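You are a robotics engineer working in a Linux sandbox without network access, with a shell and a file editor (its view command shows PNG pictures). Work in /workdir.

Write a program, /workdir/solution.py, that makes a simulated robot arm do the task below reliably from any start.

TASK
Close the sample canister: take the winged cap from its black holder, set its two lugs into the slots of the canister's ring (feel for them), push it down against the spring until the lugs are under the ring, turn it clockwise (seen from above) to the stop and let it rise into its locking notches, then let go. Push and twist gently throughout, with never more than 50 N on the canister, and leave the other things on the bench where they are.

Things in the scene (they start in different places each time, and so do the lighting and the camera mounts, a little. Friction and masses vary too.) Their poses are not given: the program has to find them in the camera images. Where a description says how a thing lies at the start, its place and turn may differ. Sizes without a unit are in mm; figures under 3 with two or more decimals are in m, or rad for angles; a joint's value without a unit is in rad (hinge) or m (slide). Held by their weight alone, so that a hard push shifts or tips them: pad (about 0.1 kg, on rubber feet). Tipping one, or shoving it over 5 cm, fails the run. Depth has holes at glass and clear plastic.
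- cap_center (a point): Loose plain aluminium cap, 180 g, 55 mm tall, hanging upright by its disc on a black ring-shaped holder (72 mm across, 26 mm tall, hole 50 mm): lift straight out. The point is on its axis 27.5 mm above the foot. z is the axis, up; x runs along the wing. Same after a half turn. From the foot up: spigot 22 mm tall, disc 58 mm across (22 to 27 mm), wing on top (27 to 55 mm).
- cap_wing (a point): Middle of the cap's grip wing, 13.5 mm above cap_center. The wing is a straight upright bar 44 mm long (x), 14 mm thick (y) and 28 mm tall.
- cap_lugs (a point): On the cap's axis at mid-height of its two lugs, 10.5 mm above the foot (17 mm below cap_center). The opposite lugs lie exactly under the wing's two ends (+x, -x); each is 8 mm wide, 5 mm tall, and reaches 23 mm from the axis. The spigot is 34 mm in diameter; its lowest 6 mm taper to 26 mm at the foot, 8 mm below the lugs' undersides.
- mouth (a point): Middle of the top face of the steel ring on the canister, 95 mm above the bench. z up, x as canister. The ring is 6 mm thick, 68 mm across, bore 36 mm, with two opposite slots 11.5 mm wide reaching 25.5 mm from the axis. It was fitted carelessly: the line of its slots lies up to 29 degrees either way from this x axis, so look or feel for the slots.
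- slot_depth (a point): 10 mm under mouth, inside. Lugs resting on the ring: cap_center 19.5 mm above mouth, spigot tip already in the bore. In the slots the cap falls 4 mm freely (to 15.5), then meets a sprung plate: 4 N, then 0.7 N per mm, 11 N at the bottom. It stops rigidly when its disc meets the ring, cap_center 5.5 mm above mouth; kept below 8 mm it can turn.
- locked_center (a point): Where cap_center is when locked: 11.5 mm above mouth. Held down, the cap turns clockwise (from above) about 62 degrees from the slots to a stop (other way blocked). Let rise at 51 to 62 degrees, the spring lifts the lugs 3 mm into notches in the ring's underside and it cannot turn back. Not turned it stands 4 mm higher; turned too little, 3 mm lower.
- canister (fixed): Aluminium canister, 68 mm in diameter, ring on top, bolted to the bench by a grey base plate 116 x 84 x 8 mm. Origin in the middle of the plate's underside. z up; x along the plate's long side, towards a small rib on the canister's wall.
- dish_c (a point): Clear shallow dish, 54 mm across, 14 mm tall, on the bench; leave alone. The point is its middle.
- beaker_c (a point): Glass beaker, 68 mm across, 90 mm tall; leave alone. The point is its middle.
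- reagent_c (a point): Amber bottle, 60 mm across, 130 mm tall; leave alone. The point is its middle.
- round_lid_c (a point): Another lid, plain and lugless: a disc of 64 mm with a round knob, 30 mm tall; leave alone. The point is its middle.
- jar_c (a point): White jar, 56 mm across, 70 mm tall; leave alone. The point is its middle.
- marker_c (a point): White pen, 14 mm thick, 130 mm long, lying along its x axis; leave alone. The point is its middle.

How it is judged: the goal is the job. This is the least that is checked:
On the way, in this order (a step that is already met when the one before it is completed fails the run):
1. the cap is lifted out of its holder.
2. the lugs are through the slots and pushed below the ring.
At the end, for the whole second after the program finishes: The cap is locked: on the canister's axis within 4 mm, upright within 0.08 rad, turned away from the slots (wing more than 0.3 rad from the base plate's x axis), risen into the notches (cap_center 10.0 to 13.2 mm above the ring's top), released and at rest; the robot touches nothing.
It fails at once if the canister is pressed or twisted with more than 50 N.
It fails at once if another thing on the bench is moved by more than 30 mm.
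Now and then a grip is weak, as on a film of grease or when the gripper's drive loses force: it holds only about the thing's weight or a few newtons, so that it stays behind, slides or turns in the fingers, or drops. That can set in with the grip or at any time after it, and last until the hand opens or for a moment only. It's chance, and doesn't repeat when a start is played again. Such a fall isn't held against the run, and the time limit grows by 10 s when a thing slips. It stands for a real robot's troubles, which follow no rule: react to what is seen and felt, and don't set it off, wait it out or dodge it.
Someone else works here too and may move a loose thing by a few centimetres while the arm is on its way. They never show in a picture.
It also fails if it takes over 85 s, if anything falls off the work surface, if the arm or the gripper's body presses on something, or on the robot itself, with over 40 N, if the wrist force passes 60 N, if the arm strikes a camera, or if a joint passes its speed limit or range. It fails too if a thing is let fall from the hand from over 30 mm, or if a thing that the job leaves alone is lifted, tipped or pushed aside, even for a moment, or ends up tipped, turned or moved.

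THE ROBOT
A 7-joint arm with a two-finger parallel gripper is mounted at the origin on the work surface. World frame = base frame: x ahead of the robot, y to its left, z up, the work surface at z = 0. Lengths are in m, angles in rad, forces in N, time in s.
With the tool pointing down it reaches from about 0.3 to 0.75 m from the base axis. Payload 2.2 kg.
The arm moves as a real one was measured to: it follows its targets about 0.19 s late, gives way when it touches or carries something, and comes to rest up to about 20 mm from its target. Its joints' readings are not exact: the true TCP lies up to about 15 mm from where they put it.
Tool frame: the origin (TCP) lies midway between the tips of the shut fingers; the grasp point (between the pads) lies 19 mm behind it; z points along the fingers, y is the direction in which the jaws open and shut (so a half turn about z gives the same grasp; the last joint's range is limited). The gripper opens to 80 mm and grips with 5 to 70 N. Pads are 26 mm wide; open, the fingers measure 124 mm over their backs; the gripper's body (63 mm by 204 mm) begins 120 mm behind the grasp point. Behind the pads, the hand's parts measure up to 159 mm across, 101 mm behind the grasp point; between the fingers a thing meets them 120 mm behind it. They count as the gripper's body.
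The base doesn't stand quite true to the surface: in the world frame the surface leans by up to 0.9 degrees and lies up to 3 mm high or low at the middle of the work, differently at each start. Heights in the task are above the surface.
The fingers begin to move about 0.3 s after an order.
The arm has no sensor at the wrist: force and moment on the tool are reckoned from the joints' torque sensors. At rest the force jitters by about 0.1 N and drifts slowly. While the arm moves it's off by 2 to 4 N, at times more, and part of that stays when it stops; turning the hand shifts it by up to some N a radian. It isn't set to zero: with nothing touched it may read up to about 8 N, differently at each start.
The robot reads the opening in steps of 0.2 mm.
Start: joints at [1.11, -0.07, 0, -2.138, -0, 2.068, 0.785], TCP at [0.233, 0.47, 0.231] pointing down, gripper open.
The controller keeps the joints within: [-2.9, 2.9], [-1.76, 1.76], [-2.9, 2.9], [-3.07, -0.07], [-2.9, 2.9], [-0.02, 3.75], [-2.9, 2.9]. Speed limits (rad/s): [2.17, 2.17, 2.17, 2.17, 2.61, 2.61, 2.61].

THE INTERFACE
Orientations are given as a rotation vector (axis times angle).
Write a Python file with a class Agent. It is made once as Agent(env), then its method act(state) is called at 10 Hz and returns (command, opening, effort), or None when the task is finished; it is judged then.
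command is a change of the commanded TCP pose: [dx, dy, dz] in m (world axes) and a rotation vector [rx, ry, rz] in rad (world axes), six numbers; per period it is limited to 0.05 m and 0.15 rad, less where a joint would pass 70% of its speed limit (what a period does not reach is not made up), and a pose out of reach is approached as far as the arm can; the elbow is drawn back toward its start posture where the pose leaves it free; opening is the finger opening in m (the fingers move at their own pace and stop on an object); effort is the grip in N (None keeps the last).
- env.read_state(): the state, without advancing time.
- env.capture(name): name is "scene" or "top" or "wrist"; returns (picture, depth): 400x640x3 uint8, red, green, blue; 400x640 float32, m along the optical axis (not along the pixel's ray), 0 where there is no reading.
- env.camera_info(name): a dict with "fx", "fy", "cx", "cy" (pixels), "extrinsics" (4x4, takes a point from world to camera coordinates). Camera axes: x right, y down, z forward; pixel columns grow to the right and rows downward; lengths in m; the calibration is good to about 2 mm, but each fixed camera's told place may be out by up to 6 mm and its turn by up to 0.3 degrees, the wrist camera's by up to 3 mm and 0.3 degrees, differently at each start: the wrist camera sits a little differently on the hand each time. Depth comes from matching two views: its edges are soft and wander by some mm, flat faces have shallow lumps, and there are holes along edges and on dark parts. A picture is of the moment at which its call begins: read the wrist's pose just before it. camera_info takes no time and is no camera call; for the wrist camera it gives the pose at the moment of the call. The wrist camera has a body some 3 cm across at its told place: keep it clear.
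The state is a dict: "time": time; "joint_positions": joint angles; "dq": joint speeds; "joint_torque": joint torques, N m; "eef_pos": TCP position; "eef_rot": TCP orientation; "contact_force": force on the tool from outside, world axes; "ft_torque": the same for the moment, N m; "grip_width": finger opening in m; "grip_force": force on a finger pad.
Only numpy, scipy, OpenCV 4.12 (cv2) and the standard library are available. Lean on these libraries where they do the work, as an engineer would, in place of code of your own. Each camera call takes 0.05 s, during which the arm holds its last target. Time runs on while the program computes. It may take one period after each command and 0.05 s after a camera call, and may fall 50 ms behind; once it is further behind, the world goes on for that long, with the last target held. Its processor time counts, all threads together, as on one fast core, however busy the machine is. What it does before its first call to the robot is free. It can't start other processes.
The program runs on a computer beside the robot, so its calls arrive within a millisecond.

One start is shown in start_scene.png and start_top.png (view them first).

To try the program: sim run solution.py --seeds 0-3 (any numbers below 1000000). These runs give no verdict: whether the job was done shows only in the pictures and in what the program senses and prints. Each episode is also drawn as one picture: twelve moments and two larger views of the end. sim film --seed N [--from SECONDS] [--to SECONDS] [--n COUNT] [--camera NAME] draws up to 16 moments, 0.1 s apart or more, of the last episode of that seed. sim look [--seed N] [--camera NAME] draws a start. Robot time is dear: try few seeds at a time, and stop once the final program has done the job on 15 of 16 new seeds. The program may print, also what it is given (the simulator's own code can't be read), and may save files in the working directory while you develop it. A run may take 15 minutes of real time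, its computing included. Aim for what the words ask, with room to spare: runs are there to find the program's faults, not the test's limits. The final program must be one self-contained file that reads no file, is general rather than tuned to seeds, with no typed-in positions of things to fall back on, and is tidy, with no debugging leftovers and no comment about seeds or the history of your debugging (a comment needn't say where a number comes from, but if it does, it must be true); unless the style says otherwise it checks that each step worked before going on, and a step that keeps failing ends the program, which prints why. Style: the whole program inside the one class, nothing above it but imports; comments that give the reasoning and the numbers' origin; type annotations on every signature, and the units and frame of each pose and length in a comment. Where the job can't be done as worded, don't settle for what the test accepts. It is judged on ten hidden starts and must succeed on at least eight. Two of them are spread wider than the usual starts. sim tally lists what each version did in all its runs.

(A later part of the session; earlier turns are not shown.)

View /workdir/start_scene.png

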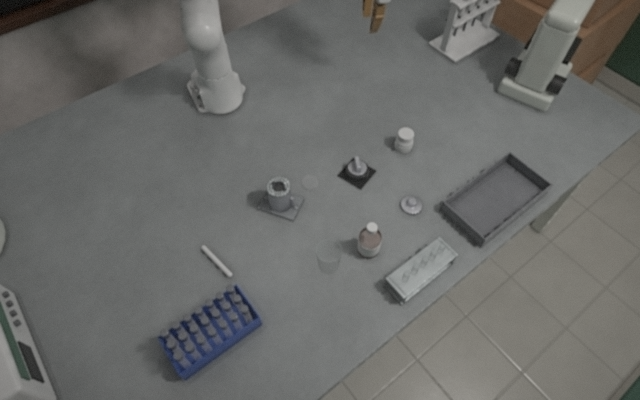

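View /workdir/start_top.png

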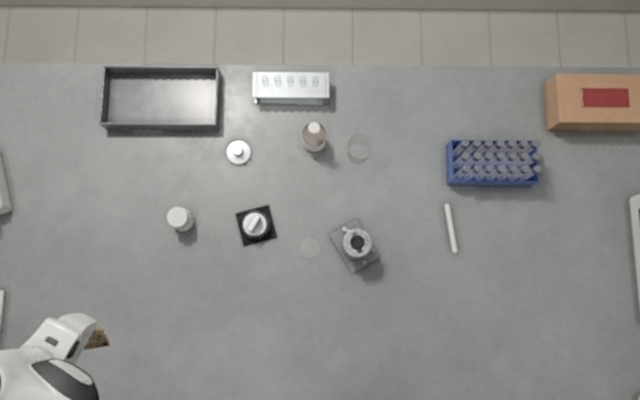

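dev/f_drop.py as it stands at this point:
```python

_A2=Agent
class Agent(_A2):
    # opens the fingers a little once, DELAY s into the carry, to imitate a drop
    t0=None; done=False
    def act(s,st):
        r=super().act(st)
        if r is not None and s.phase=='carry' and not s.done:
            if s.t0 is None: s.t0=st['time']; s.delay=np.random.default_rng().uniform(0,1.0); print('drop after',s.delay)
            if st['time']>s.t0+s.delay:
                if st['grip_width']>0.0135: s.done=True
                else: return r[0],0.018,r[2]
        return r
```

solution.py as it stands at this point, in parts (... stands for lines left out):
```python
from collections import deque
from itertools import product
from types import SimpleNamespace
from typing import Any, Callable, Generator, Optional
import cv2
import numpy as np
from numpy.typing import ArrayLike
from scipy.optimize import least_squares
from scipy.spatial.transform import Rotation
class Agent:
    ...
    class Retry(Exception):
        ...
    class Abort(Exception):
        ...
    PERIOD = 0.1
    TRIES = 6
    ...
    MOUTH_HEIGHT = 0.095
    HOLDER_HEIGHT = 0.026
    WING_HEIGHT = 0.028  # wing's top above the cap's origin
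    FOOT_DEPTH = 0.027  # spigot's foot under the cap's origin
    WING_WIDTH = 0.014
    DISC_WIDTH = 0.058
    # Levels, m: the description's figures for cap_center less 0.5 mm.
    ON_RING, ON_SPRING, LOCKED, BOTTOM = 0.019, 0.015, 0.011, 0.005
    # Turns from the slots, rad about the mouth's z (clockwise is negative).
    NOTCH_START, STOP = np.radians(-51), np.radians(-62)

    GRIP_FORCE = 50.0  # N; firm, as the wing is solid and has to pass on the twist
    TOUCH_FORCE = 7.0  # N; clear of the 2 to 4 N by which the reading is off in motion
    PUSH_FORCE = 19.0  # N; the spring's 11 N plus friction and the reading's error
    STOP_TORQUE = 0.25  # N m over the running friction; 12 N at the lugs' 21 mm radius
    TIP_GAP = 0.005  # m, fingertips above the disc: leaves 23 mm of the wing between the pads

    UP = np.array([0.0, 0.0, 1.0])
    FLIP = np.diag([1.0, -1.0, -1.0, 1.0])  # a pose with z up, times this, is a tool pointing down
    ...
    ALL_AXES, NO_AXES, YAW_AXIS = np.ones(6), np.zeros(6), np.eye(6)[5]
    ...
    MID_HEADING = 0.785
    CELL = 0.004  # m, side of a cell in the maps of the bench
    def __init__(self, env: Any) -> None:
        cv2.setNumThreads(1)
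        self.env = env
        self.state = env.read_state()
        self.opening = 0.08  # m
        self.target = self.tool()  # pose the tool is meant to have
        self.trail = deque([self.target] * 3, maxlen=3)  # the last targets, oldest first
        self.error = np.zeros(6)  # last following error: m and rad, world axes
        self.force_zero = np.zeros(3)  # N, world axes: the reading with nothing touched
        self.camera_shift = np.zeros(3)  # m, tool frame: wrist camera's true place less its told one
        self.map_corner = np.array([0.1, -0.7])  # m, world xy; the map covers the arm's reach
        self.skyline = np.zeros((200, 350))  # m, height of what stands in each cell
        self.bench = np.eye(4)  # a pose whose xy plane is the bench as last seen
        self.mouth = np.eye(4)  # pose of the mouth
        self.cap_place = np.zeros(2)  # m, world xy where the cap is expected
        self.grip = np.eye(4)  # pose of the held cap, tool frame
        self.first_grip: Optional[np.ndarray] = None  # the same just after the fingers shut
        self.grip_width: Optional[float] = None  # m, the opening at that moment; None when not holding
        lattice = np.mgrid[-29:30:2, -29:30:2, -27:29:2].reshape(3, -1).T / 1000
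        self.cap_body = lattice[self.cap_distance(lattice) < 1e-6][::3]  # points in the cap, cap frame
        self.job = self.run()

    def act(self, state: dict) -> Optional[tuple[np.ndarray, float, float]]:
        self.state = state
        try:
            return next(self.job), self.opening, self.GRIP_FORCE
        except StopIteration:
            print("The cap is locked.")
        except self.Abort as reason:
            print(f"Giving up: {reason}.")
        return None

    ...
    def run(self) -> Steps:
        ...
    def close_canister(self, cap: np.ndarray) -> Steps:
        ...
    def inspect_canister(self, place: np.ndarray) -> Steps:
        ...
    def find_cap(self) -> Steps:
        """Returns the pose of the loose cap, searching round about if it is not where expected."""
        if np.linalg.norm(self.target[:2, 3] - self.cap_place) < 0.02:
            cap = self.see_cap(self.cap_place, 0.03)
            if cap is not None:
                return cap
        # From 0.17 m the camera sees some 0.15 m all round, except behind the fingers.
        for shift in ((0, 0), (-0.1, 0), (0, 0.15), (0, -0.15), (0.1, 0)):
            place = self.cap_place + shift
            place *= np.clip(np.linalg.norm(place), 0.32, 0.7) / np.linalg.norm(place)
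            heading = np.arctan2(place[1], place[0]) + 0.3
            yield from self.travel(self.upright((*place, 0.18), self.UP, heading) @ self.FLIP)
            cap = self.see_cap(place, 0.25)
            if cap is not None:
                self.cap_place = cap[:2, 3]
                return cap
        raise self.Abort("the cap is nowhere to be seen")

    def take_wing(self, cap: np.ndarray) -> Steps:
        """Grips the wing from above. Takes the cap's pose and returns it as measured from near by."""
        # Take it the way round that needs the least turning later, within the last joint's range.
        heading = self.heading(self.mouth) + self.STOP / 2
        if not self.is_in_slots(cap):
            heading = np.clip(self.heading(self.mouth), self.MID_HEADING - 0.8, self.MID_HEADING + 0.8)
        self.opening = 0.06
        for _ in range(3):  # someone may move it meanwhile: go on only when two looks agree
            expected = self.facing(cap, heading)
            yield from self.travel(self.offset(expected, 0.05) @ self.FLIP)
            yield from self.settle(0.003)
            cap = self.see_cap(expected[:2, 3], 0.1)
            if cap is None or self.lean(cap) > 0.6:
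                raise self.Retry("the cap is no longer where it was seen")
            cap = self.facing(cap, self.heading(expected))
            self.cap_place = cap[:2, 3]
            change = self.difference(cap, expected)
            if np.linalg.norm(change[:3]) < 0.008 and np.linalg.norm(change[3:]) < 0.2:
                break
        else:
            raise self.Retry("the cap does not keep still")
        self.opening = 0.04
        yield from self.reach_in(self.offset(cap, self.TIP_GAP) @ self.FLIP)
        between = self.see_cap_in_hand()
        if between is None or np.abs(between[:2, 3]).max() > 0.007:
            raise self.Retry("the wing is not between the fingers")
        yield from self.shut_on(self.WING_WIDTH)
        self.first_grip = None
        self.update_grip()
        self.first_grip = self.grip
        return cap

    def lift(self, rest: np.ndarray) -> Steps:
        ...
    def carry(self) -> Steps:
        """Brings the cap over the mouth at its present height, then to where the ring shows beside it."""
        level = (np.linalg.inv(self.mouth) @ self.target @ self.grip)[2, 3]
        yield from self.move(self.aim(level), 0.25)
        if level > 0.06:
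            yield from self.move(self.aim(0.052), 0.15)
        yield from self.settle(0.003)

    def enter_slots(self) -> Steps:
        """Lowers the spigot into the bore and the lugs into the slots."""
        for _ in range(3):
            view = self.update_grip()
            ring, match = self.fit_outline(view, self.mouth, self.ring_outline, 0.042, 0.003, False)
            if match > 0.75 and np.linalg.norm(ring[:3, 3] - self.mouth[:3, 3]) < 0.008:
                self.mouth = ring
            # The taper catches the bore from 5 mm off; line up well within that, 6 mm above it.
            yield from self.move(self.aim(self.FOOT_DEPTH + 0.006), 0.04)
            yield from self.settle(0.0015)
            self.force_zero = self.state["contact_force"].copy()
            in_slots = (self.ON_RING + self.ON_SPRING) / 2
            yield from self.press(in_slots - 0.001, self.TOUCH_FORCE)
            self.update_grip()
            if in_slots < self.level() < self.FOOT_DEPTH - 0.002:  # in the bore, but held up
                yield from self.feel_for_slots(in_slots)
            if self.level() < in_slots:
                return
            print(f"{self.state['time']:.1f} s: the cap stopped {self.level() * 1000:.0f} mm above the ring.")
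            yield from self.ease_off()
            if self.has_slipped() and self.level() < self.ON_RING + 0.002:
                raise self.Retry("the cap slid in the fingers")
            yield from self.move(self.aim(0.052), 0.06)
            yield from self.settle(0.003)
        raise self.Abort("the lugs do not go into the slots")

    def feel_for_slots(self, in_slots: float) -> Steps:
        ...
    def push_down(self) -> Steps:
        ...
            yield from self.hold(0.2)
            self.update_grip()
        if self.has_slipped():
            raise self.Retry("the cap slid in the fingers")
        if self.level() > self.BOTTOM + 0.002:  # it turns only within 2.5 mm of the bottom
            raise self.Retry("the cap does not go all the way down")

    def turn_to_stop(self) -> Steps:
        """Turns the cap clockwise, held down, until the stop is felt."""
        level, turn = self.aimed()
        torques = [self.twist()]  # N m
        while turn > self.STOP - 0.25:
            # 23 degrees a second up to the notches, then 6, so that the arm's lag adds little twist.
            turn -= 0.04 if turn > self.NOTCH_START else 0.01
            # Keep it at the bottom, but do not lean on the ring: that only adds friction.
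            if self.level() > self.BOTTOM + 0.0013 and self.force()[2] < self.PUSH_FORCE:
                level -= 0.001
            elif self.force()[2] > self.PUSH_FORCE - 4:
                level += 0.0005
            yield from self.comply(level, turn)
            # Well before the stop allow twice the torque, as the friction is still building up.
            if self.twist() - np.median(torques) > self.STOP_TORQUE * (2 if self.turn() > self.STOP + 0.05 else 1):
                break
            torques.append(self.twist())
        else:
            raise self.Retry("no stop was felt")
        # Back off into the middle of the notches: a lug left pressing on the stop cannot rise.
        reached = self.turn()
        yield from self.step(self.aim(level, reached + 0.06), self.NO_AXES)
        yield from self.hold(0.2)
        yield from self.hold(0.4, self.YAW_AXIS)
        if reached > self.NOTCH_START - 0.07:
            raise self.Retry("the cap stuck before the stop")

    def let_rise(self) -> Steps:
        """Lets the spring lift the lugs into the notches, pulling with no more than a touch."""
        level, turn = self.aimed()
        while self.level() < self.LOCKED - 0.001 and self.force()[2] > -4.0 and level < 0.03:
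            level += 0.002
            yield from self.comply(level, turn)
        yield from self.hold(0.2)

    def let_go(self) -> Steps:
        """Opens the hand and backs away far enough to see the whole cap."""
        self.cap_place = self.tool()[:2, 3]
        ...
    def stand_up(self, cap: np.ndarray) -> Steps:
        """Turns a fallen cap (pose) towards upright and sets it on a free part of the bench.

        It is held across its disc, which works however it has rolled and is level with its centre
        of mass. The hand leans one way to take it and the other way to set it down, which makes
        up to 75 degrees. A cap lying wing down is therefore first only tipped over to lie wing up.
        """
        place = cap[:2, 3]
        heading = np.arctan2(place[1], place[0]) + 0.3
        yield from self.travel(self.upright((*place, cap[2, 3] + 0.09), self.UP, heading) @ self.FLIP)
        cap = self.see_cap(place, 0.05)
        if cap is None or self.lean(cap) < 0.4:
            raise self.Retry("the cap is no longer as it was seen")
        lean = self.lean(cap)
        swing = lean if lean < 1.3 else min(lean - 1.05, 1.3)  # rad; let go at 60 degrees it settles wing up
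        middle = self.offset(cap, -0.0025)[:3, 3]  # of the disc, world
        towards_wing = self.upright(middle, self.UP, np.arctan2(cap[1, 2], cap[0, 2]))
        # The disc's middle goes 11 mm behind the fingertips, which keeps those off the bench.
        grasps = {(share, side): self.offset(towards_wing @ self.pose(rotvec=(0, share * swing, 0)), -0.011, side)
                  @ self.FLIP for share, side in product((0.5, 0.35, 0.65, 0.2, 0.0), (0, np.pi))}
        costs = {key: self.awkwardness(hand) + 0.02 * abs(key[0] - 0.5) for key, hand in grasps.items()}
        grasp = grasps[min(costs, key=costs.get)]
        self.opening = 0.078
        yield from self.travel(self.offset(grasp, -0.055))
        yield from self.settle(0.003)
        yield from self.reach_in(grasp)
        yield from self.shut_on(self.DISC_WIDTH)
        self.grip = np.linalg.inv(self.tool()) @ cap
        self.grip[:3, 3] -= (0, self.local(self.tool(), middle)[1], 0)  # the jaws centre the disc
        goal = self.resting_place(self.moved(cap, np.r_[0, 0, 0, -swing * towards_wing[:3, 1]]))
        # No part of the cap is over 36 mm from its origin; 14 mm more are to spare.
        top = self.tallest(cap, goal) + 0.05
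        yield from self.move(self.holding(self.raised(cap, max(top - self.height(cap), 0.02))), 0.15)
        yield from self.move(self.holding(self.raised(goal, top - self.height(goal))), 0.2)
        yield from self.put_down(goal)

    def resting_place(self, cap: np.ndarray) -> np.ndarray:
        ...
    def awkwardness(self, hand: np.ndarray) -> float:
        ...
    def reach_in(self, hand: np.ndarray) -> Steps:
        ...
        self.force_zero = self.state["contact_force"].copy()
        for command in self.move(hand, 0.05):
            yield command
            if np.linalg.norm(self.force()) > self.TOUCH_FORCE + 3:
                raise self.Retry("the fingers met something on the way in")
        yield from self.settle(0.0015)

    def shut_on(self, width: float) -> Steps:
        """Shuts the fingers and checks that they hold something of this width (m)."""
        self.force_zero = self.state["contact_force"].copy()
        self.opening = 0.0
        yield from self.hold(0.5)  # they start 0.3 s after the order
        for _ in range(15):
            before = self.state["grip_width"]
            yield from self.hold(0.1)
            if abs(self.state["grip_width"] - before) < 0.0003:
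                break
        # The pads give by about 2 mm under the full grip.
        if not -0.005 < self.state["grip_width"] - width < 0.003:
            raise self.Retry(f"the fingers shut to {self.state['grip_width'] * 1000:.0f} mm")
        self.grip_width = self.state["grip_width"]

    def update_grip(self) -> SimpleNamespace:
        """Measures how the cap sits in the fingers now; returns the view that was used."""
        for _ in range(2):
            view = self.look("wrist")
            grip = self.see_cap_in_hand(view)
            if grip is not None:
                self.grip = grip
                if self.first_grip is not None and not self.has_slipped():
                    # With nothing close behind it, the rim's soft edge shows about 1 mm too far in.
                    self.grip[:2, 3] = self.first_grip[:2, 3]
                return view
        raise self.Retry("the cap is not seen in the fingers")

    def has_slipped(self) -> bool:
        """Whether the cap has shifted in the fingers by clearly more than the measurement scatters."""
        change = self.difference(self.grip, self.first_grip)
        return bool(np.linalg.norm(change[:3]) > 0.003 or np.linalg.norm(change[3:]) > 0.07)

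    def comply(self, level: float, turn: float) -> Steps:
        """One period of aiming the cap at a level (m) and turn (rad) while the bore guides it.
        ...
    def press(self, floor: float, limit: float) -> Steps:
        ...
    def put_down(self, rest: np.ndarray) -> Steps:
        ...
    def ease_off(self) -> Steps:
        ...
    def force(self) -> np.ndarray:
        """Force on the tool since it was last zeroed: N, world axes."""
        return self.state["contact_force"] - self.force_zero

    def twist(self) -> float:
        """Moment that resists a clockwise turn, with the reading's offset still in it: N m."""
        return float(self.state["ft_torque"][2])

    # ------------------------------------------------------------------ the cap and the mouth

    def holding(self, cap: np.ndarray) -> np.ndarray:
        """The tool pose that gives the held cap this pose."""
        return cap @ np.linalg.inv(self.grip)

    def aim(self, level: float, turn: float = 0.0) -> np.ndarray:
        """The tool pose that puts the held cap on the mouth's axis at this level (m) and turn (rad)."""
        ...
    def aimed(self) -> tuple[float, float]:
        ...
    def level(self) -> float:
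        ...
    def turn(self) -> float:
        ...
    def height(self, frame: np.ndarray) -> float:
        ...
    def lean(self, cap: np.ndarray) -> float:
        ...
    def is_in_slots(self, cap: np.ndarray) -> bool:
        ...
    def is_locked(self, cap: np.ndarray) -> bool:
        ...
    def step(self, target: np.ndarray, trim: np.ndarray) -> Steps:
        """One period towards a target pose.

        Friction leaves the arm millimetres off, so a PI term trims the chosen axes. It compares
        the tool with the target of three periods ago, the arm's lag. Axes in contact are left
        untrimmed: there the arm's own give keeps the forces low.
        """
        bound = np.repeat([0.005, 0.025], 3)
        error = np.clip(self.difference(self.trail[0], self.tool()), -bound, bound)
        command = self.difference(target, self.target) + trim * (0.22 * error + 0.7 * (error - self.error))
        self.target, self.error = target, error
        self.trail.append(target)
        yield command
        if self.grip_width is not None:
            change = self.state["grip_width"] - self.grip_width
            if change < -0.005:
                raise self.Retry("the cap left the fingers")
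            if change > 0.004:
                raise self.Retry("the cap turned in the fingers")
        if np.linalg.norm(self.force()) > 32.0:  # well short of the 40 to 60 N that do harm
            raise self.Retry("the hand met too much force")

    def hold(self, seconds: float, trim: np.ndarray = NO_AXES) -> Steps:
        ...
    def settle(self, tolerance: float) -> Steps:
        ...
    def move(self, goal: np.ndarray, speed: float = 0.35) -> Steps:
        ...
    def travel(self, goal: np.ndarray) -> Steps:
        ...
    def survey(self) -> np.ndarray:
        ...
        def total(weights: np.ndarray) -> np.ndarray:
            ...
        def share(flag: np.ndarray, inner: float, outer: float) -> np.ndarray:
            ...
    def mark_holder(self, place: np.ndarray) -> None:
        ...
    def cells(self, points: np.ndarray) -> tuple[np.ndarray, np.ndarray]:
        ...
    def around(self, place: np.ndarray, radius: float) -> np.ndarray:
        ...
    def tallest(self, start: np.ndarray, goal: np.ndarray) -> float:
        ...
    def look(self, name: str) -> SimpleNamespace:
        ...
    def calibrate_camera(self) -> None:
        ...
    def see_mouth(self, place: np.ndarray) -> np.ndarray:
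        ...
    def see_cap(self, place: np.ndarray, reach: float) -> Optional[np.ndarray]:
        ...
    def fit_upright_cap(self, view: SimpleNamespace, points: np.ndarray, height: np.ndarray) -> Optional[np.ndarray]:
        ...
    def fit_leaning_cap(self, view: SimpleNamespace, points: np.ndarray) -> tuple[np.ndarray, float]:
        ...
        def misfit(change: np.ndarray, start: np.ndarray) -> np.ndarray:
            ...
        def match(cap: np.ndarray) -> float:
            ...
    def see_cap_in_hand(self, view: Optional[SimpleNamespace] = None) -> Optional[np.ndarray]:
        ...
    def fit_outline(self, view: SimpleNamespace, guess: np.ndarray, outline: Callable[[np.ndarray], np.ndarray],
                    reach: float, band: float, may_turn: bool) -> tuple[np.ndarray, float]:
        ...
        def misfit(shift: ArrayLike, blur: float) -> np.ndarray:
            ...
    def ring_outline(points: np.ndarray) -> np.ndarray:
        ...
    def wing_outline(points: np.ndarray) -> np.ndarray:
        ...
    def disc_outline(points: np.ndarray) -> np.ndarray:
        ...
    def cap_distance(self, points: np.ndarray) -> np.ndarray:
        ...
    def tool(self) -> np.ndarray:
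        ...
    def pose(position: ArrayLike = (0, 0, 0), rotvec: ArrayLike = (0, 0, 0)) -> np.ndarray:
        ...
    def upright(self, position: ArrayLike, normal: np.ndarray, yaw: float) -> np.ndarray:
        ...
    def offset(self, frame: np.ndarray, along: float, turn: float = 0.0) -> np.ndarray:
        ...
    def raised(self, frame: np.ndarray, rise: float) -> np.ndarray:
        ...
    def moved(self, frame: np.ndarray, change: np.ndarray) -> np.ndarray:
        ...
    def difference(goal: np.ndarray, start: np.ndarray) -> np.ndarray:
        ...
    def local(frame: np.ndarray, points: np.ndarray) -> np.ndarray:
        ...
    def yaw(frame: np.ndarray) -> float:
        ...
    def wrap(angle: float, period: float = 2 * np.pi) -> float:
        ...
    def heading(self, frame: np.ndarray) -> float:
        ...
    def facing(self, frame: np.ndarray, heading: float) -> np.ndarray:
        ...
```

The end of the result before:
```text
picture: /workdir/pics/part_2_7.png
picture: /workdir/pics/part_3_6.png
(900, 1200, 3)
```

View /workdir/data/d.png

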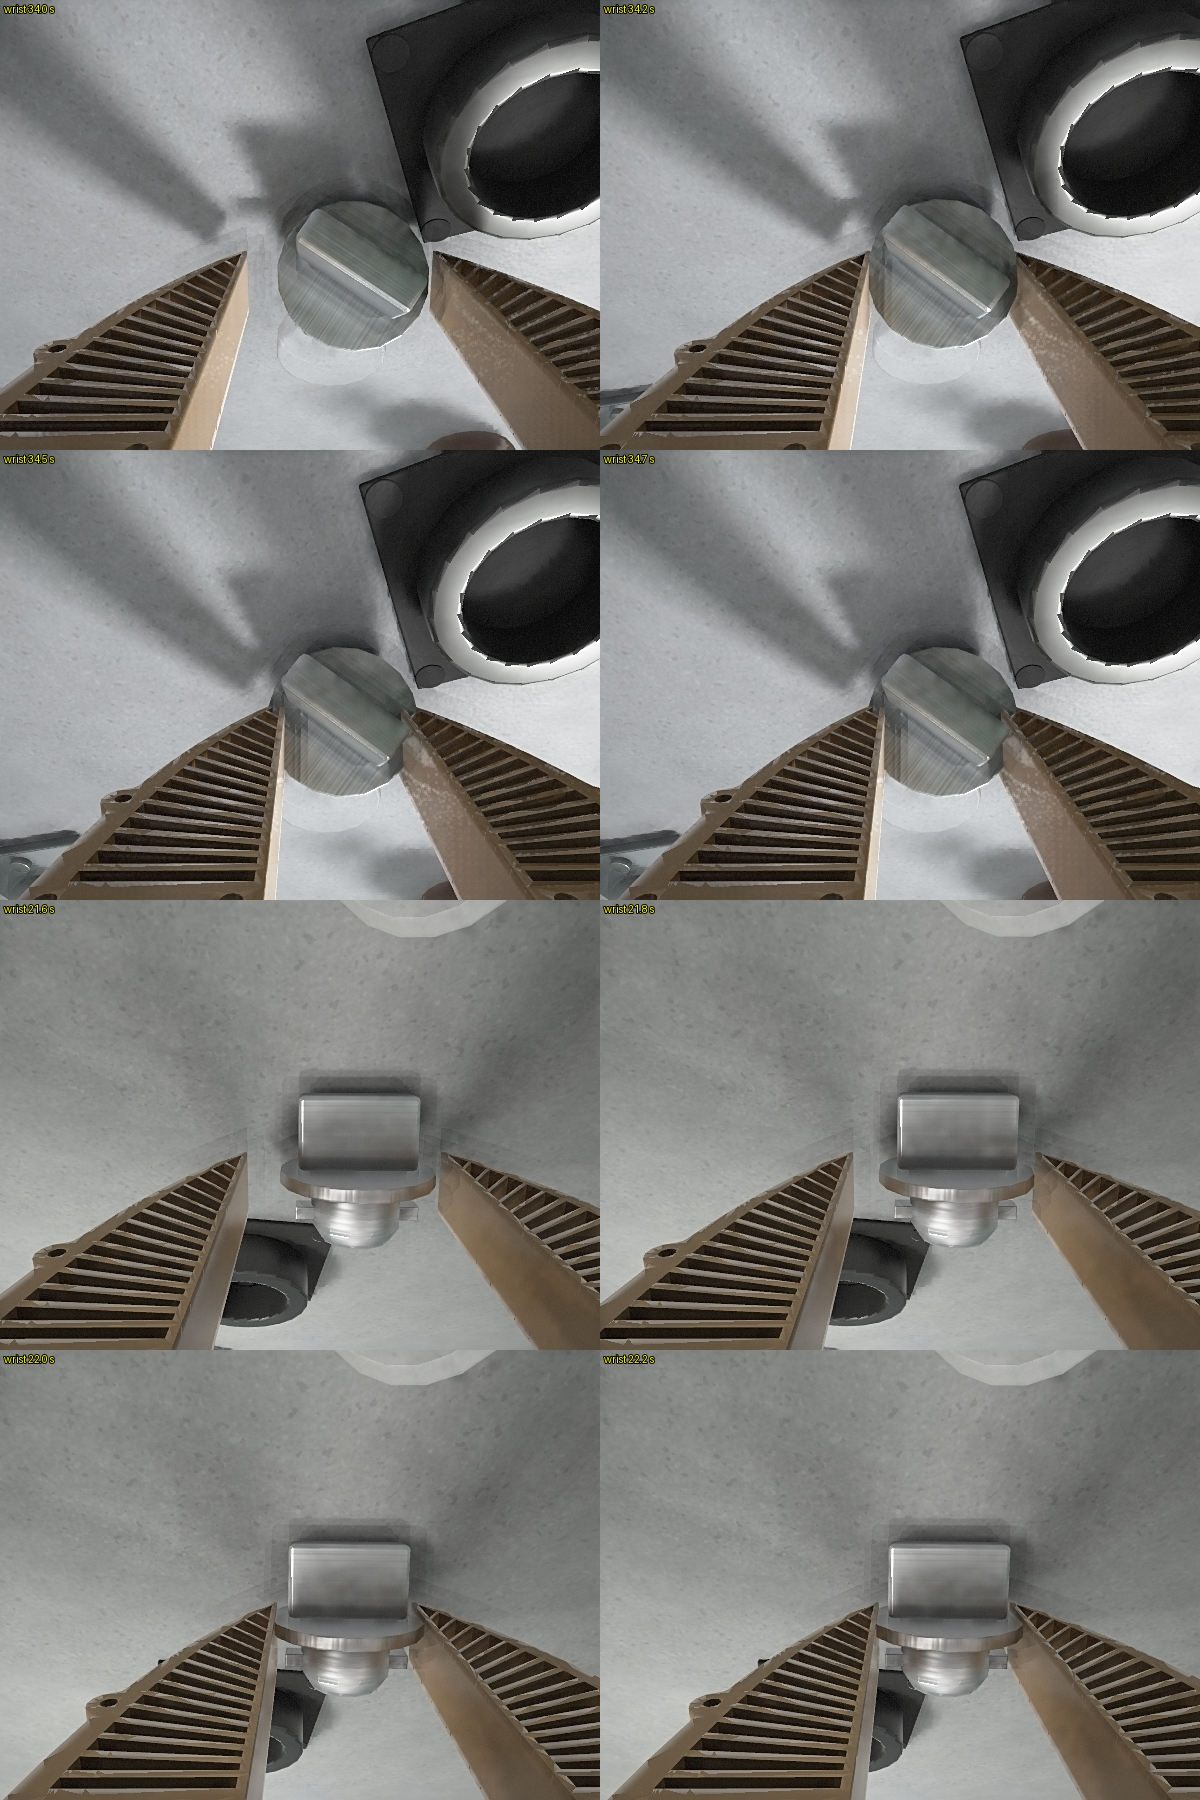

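```bash
cd /workdir; python3 - <<'E'
import pickle,numpy as np
np.set_printoptions(precision=2,suppress=True,linewidth=200)
log,_=pickle.load(open('data/r_19815790.pkl','rb'))
lim=np.array([2.17]*4+[2.61]*3)
for l in log:
    if (abs(l['dq'])/lim).max()>.55: print(round(l['time'],1),l['phase'],l['dq'],l['joint_positions'])
s=open('/workdir/solution.py').read()
def rep(a,b,n=1):
    global s
    assert s.count(a)==n,(a,s.count(a))
    s=s.replace(a,b)
def between(a,b,new):
    global s
    i=s.index(a); j=s.index(b,i); s=s[:i]+new+s[j:]
rep('''    GRIP_FORCE = 50.0  # N; firm, as the wing is solid and has to pass on the twist
''','''    WING_GRIP = 50.0  # N; firm, as the wing is solid and has to pass on the twist
    DISC_GRIP = 20.0  # N; ten times the cap's weight, yet the thin rim does not sink far into the pads
''')
rep("self.opening, self.GRIP_FORCE","self.opening, self.effort")
rep('''        self.opening = 0.08  # m
''','''        self.opening = 0.08  # m
        self.effort = self.WING_GRIP  # N
''')
rep("self.shut_on(self.WING_WIDTH)","self.shut_on(self.WING_WIDTH, self.WING_GRIP)")
rep("self.shut_on(self.DISC_WIDTH)","self.shut_on(self.DISC_WIDTH, self.DISC_GRIP)")
rep('''    def shut_on(self, width: float) -> Steps:
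        """Shuts the fingers and checks that they hold something of this width (m)."""''','''    def shut_on(self, width: float, effort: float) -> Steps:
        """Shuts the fingers with this effort (N) and checks that they hold something of this width (m)."""''')
rep("        self.opening = 0.0\n","        self.opening, self.effort = 0.0, effort\n")
rep('''        # The pads give by about 2 mm under the full grip.
        if not -0.005 < self.state["grip_width"] - width < 0.003:
''','''        # The soft pads make it read up to a quarter less than it is.
        if not 0.7 * width < self.state["grip_width"] < width + 0.003:
''')
between('''        if self.grip_width is not None:
            change''','''        if np.linalg.norm(self.force()) > 32''','''        if self.grip_width is not None and self.state["grip_width"] < self.grip_width / 2:
            raise self.Retry("the cap left the fingers")
''')
rep('''    def update_grip(self) -> SimpleNamespace:
''','''    def update_grip(self) -> Steps:
''')
rep('''                return view
        raise self.Retry("the cap is not seen in the fingers")
''','''                return view
            yield from self.hold(0.2)
        # The fingers still hold something, so it must be set down before they may open.
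        before = self.state["contact_force"][2]
        for _ in range(60):
            if self.state["contact_force"][2] > before + self.TOUCH_FORCE:
                break
            yield from self.step(self.raised(self.target, -0.003), self.NO_AXES)
        raise self.Retry("the cap does not sit in the fingers as it should")
''')
s=s.replace("view = self.update_grip()","view = yield from self.update_grip()")
import re
s=re.sub(r"(?m)^(\s+)self\.update_grip\(\)",r"\1yield from self.update_grip()",s)
between("    def turn_to_stop","    def let_rise",'''    def turn_to_stop(self) -> Steps:
        """Turns the cap clockwise, held down, until the stop is felt."""
        level, turn = self.aimed()
        # The torque's reading drifts as the hand turns, so only a rise over the last second counts.
        # The stop also shows as the hand falling behind its target, by 1 degree for 0.6 N m.
        recent = deque([(self.twist(), self.lag())], maxlen=10)  # N m, rad
        while turn > self.STOP - 0.25:
            # 23 degrees a second up to the notches, then 6, so that the arm's lag adds little twist.
            turn -= 0.04 if turn > self.NOTCH_START else 0.01
            # Keep it at the bottom, but do not lean on the ring: that only adds friction.
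            if self.level() > self.BOTTOM + 0.0013 and self.force()[2] < self.PUSH_FORCE:
                level -= 0.001
            elif self.force()[2] > self.PUSH_FORCE - 4:
                level += 0.0005
            yield from self.comply(level, turn)
            if self.state["grip_width"] > self.WING_WIDTH + 0.002:
                raise self.Retry("the cap turned in the fingers")
            twist, lag = (self.twist(), self.lag()) - np.median(recent, axis=0)
            near_stop = self.turn() < self.STOP + 0.05
            if twist > 2 * self.STOP_TORQUE or near_stop and (twist > self.STOP_TORQUE or lag > 0.007):
                break
            recent.append((self.twist(), self.lag()))
        else:
            raise self.Retry("no stop was felt")
        # Back off into the notches' range: a lug left pressing on the stop cannot rise.
        reached = self.turn()
        yield from self.step(self.aim(level, reached + 0.06), self.NO_AXES)
        yield from self.hold(0.2)
        yield from self.hold(0.4, self.YAW_AXIS)
        if reached > self.NOTCH_START - 0.07:
            raise self.Retry("the cap stuck before the stop")

''')
rep('''    # ------------------------------------------------------------------ the cap and the mouth
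''','''    def lag(self) -> float:
        """Angle (rad) by which the tool is further behind in a clockwise turn than its delay explains."""
        return -self.difference(self.trail[0], self.tool())[5]

    # ------------------------------------------------------------------ the cap and the mouth
''')
between('''        place = cap[:2, 3]
        heading = np.arctan2(place[1], place[0]) + 0.3
        yield from self.travel(self.upright((*place, cap[2, 3] + 0.09)''','''        lean = self.lean(cap)''','')
rep('''        yield from self.settle(0.003)
        yield from self.reach_in(grasp)
''','''        yield from self.settle(0.004)
        seen = self.see_cap(cap[:2, 3], 0.04)
        if seen is None or seen[:3, 2] @ cap[:3, 2] < np.cos(0.2):
            raise self.Retry("the cap no longer lies as it was seen")
        grasp[:3, 3] += seen[:3, 3] - cap[:3, 3]
        cap, middle = seen, middle + seen[:3, 3] - cap[:3, 3]
        yield from self.reach_in(grasp)
''')
open('/workdir/solution.py','w').write(s)
E
sed -i 's/s.delay=np.random.default_rng().uniform(0,1.0)/s.delay=np.random.default_rng().uniform(0.3,0.9)/; s/if st\[.grip_width.\]>0.0135: s.done=True/if st["grip_width"]>0.0155: s.done=True/' dev/f_drop.py
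python3 dev/mk.py dev/f_drop.py; sim run dev/run.py --seeds 6-8
```

```text
41.4 stand_up [-0.21 -0.15  0.27 -0.53 -0.8   0.76  1.62] [ 0.06 -0.06  0.01 -2.6  -0.06  2.73  0.96]
41.5 stand_up [-0.36 -0.11  0.38 -0.42 -1.13  0.58  1.82] [ 0.03 -0.07  0.04 -2.64 -0.16  2.8   1.13]
41.6 stand_up [-0.46 -0.05  0.44 -0.26 -1.28  0.39  1.86] [-0.01 -0.08  0.08 -2.68 -0.28  2.85  1.32]
41.7 stand_up [-0.51  0.    0.47 -0.12 -1.35  0.22  1.85] [-0.06 -0.08  0.13 -2.7  -0.41  2.88  1.5 ]
41.8 stand_up [-0.49  0.    0.46 -0.02 -1.39  0.03  1.83] [-0.11 -0.08  0.18 -2.7  -0.55  2.89  1.69]
41.9 stand_up [-0.4  -0.    0.42  0.   -1.37  0.    1.82] [-0.16 -0.08  0.22 -2.7  -0.69  2.89  1.87]
42.0 stand_up [-0.26  0.03  0.31  0.   -1.29 -0.    1.75] [-0.19 -0.08  0.26 -2.7  -0.82  2.89  2.05]
48.9 stand_up [ 0.02 -0.21 -0.19 -0.09  1.12  0.09 -1.69] [ 0.09 -0.04  0.02 -2.65 -0.94  2.82  2.28]
49.0 stand_up [ 0.14 -0.23 -0.29 -0.08  1.25  0.03 -1.84] [ 0.1  -0.06 -0.01 -2.66 -0.82  2.82  2.1 ]
49.1 stand_up [ 0.27 -0.21 -0.35 -0.04  1.31  0.   -1.86] [ 0.12 -0.09 -0.04 -2.66 -0.69  2.82  1.92]
49.2 stand_up [ 0.36 -0.17 -0.4   0.    1.26 -0.03 -1.84] [ 0.15 -0.1  -0.08 -2.66 -0.56  2.82  1.73]
49.3 stand_up [ 0.4  -0.17 -0.42  0.06  1.15 -0.33 -1.82] [ 0.19 -0.12 -0.12 -2.66 -0.44  2.81  1.55]
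49.4 stand_up [ 0.39 -0.15 -0.41  0.24  1.   -0.61 -1.78] [ 0.23 -0.14 -0.16 -2.65 -0.33  2.76  1.37]
49.5 stand_up [ 0.27 -0.09 -0.3   0.39  0.76 -0.76 -1.59] [ 0.26 -0.15 -0.2  -2.61 -0.25  2.69  1.2 ]
seed 6: ran (59.18 s, 0.23 s of it while the program computed)
  peaks (forces smoothed over 0.04 s; joint_speed as a share of its limit): {'wrist_N': 18.1, 'joint_speed': 0.65}
  printed:
    0.0 shift [ 0.4 -0.5  0. ]
    3.2 inspect_canister [528.4 172.3 108.2] 18.58 [86, 89, 88, 88]
    5.2  see_cap #6 [ 539.1 -202.4   44.2] h 31.17 lean 0.00 turn -52.66 [91, 95]
    6.5  see_cap #7 [ 539.6 -200.1   43.7] h 31.25 lean 0.00 turn -53.63 [93, 95]
    9.8 take_wing lv -67.09 turn -53.63 grip [-0.6 -0.3  5.6] 0.8 F [-0.2 -0.1  2.4] Tz -0.07..0.49 [97, 94]
    11.8 lift lv 45.44 turn -53.56 grip [-0.6 -0.3  5.4] 1.3 F [ 0.5 -0.4 -1.7] Tz 0.21..0.55 [92, 89]
    drop after 0.7031270215793537
    13.5 s: the cap left the fingers; looking again.
    16.2  see_cap #12 [538.1 -21.3  40.5] h 26.22 lean 55.76 turn -15.06 [55, 0, 'L96']
    19.1  see_cap #13 [536.  -19.6  38. ] h 25.68 lean 54.93 turn -14.65 [48, 0, 'L96']
    29.5 stand_up lv -76.20 turn 155.59 grip [  3.1   0.  -11.9] 47.4 F [-0.5 -1.4 -0.9] Tz -0.12..0.77 []
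    34.4  see_cap #14 [556.2 -42.2  39.7] h 26.78 lean 0.00 turn -24.36 [91, 83]
    35.6  see_cap #15 [556.2 -38.6  39.1] h 26.89 lean 0.00 turn -24.61 [94, 90]
    38.8 take_wing lv -70.37 turn -24.44 grip [-0.4 -0.6  4.8] 1.2 F [-0.1  0.2  1.2] Tz -0.10..0.40 [92, 91]
    41.0 lift lv 45.59 turn -25.10 grip [-0.4 -0.6  4.8] 1.2 F [-0.8  0.8 -1.2] Tz 0.01..0.37 [91, 91]
    42.8 carry lv 48.35 turn -0.04 grip [-0.4 -0.6  4.8] 1.2 F [ 1.   1.7 -1.4] Tz -0.17..0.34 []
    46.5 enter_slots lv 15.56 turn 0.05 grip [-0.4 -0.6  4.8] 1.6 F [-1.7  0.   3.3] Tz 0.04..0.44 [91, 86, 91]
    48.2 push_down lv 5.35 turn 0.05 grip [-0.4 -0.6  4.8] 2.6 F [-3.1 -1.6 14.2] Tz -0.00..0.25 [92, 94]
    54.2 turn_to_stop lv 6.24 turn -62.10 grip [-0.4 -0.6  4.8] 2.6 F [-1.6  0.3 19.7] Tz 0.09..0.80 []
    55.9 let_rise lv 10.04 turn -62.07 grip [-0.4 -0.6  4.8] 2.6 F [ 0.8 -1.3  4.1] Tz 0.19..0.51 []
    57.7  see_cap #24 [527.9 173.3 120.1] h 105.55 lean 0.00 turn -62.09 [93, 90]
    The cap is locked.
    /workdir/data/r_19949129.pkl
seed 7: ran (53.49 s, 0.39 s of it while the program computed)
  peaks (forces smoothed over 0.04 s; joint_speed as a share of its limit): {'wrist_N': 15.25, 'joint_speed': 0.7}
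  printed:
    0.0 shift [0.4 1.2 0. ]
    4.8 inspect_canister [ 551.6 -227.1  101.5] -22.47 [87, 88, 89, 89]
    6.6  see_cap #6 [487.3 103.3  41. ] h 31.25 lean 0.00 turn -13.32 [88, 92]
    8.4  see_cap #7 [486.2 106.5  40.4] h 31.29 lean 0.00 turn -14.81 [96, 96]
    10.9 take_wing lv -56.74 turn -14.71 grip [-1.6 -0.1  5.1] 0.8 F [-0.4  0.   0.7] Tz -0.41..-0.11 [97, 96]
    13.1 lift lv 54.57 turn -14.94 grip [-1.6 -0.1  5.1] 0.7 F [-0.4  0.6 -2.5] Tz -0.38..-0.16 [95, 93]
    drop after 0.8440756901797242
    14.8 s: the cap left the fingers; looking again.
    17.5  see_cap #12 [62, 0, 'L58', 'L40']
    18.8  see_cap #13 [ 494.6 -100.4   31.5] h 25.50 lean 55.18 turn 12.57 [46, 0, 'L42', 'L95']
    21.0  see_cap #14 [493.2 -97.8  29.9] h 25.87 lean 54.84 turn 11.49 [45, 0, 'L97']
    28.9 stand_up lv -64.81 turn 23.72 grip [ -2.2   0.  -13.2] -25.9 F [-2.9  2.6  7.2] Tz -0.31..0.12 []
    32.5  see_cap #15 [ 503.3 -116.3   34. ] h 26.92 lean 0.00 turn 25.24 [93, 85]
    33.8  see_cap #16 [ 503.4 -112.2   33.7] h 26.97 lean 0.00 turn 22.98 [94, 87]
    36.4 take_wing lv -65.89 turn 22.90 grip [-0.4 -0.2  5.9] 0.6 F [-0.6  0.2  0.9] Tz -0.30..-0.09 [93, 95]
    38.6 lift lv 49.80 turn 22.92 grip [-0.4 -0.2  6. ] 0.4 F [ 0.   1.9 -2.7] Tz -0.33..-0.15 [95, 91]
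    40.0 carry lv 53.19 turn -0.01 grip [-0.4 -0.2  6. ] 0.4 F [-1.4  1.5 -1. ] Tz -0.26..-0.13 []
    42.0 enter_slots lv 15.80 turn -0.10 grip [-0.4 -0.2  5.8] 1.0 F [-0.2 -0.1 -0.4] Tz -0.35..-0.23 [93, 87, 93]
    43.7 push_down lv 5.16 turn -0.14 grip [-0.4 -0.2  5.8] 1.4 F [-4.7  1.6 13.1] Tz -0.33..-0.22 [96, 95]
    49.0 turn_to_stop lv 6.28 turn -59.84 grip [-0.4 -0.2  5.8] 1.4 F [-0.3  0.5 12.9] Tz -0.34..0.27 []
    50.1 let_rise lv 10.11 turn -59.84 grip [-0.4 -0.2  5.8] 1.4 F [ 1.  -0.5  5.5] Tz -0.34..-0.24 []
    52.0  see_cap #25 [ 552.1 -226.6  113.2] h 105.79 lean 0.00 turn -58.52 [94, 91]
    The cap is locked.
    /workdir/data/r_19941951.pkl
seed 8: ran (72.38 s, 0.62 s of it while the program computed)
  peaks (forces smoothed over 0.04 s; joint_speed as a share of its limit): {'wrist_N': 16.67, 'joint_speed': 0.63}
  printed:
    0.0 shift [1.4 1.4 0. ]
    3.4 inspect_canister [507.2 287.8 102. ] 1.62 [87, 89, 90, 89]
    6.3  see_cap #6 [ 526.2 -307.7   39.3] h 31.42 lean 0.00 turn -49.34 [93, 93]
    7.7  see_cap #7 [ 527.3 -304.4   39.3] h 31.44 lean 0.00 turn -50.80 [92, 96]
    10.8 take_wing lv -68.74 turn -50.75 grip [0.4 0.1 5.7] 0.6 F [-1.7  0.3  3.7] Tz -0.23..0.02 [97, 95]
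    12.9 lift lv 43.83 turn -50.72 grip [0.4 0.1 5.7] 0.6 F [ 0.3  0.5 -2.4] Tz -0.20..0.02 [91, 89]
    drop after 0.4294697597155426
    14.3 s: the cap left the fingers; looking again.
    17.1  see_cap #12 [ 563.6 -172.3   29.5] h 22.10 lean 127.58 turn 10.77 [48, 0, 'L-69', 'L96']
    20.1  see_cap #13 [ 567.2 -163.1   30.3] h 22.17 lean 127.12 turn 10.38 [48, 71, 'L97']
    28.2 stand_up lv -77.05 turn -170.56 grip [ 4.1  0.  -9.5] 57.2 F [ 0.3 -0.1  0.6] Tz -0.26..0.31 []
    32.8  see_cap #14 [ 562.8 -173.1   33.6] h 26.31 lean 55.42 turn 10.21 [7, 'L-39', 'L97', 'L58']
    35.7  see_cap #15 [ 565.2 -165.2   34.3] h 26.17 lean 54.83 turn 9.71 [36, 0, 'L94']
    43.4 stand_up lv -75.94 turn -170.78 grip [  3.2   0.  -11.6] 26.6 F [ 1.2 -0.5  0.5] Tz -0.25..0.33 []
    47.8  see_cap #16 [ 559.9 -170.3   34.3] h 27.08 lean 0.00 turn 10.32 [92, 83]
    48.9  see_cap #17 [ 560.8 -165.8   34.1] h 27.07 lean 0.00 turn 9.03 [93, 88]
    52.2 take_wing lv -73.11 turn 9.18 grip [-0.3 -0.   4.9] 0.4 F [-0.1  0.5  0.5] Tz -0.32..-0.04 [94, 91]
    54.4 lift lv 42.70 turn 8.45 grip [-0.3 -0.   4.8] 1.0 F [ 1.4  0.6 -2.9] Tz -0.32..-0.04 [90, 89]
    57.8 carry lv 47.94 turn 0.17 grip [-0.3 -0.   4.8] 1.0 F [-0.3 -0.4 -3. ] Tz -0.25..0.01 []
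    60.4 feel_for_slots lv 14.07 turn 1.31 grip [-0.3 -0.   5. ] 0.4 F [-1.1 -0.6  6.3] Tz -0.16..-0.06 [90, 87, 92]
    60.4 enter_slots lv 14.07 turn 1.31 grip [-0.3 -0.   5. ] 0.4 F [-1.1 -0.6  6.3] Tz -0.22..-0.05 []
    61.9 push_down lv 5.78 turn 0.40 grip [-0.3 -0.   3.2] 2.2 F [-3.1 -1.4 12.5] Tz -0.16..-0.07 [92, 93]
    68.0 turn_to_stop lv 6.36 turn -64.35 grip [-0.3 -0.   3.2] 2.2 F [ 2.2  1.  11.8] Tz -0.21..0.31 []
    69.3 let_rise lv 10.89 turn -64.36 grip [-0.3 -0.   3.2] 2.2 F [1.4 0.9 4.4] Tz -0.11..0.04 []
    71.0  see_cap #26 [507.7 288.3 113.7] h 106.23 lean 0.00 turn -65.13 [93, 91]
    The cap is locked.
    /workdir/data/r_19965774.pkl
seed 6 drawn, picture: /workdir/pics/film_13_6.png
seed 7 drawn, picture: /workdir/pics/film_13_7.png
seed 8 drawn, picture: /workdir/pics/film_13_8.png
3 run
```

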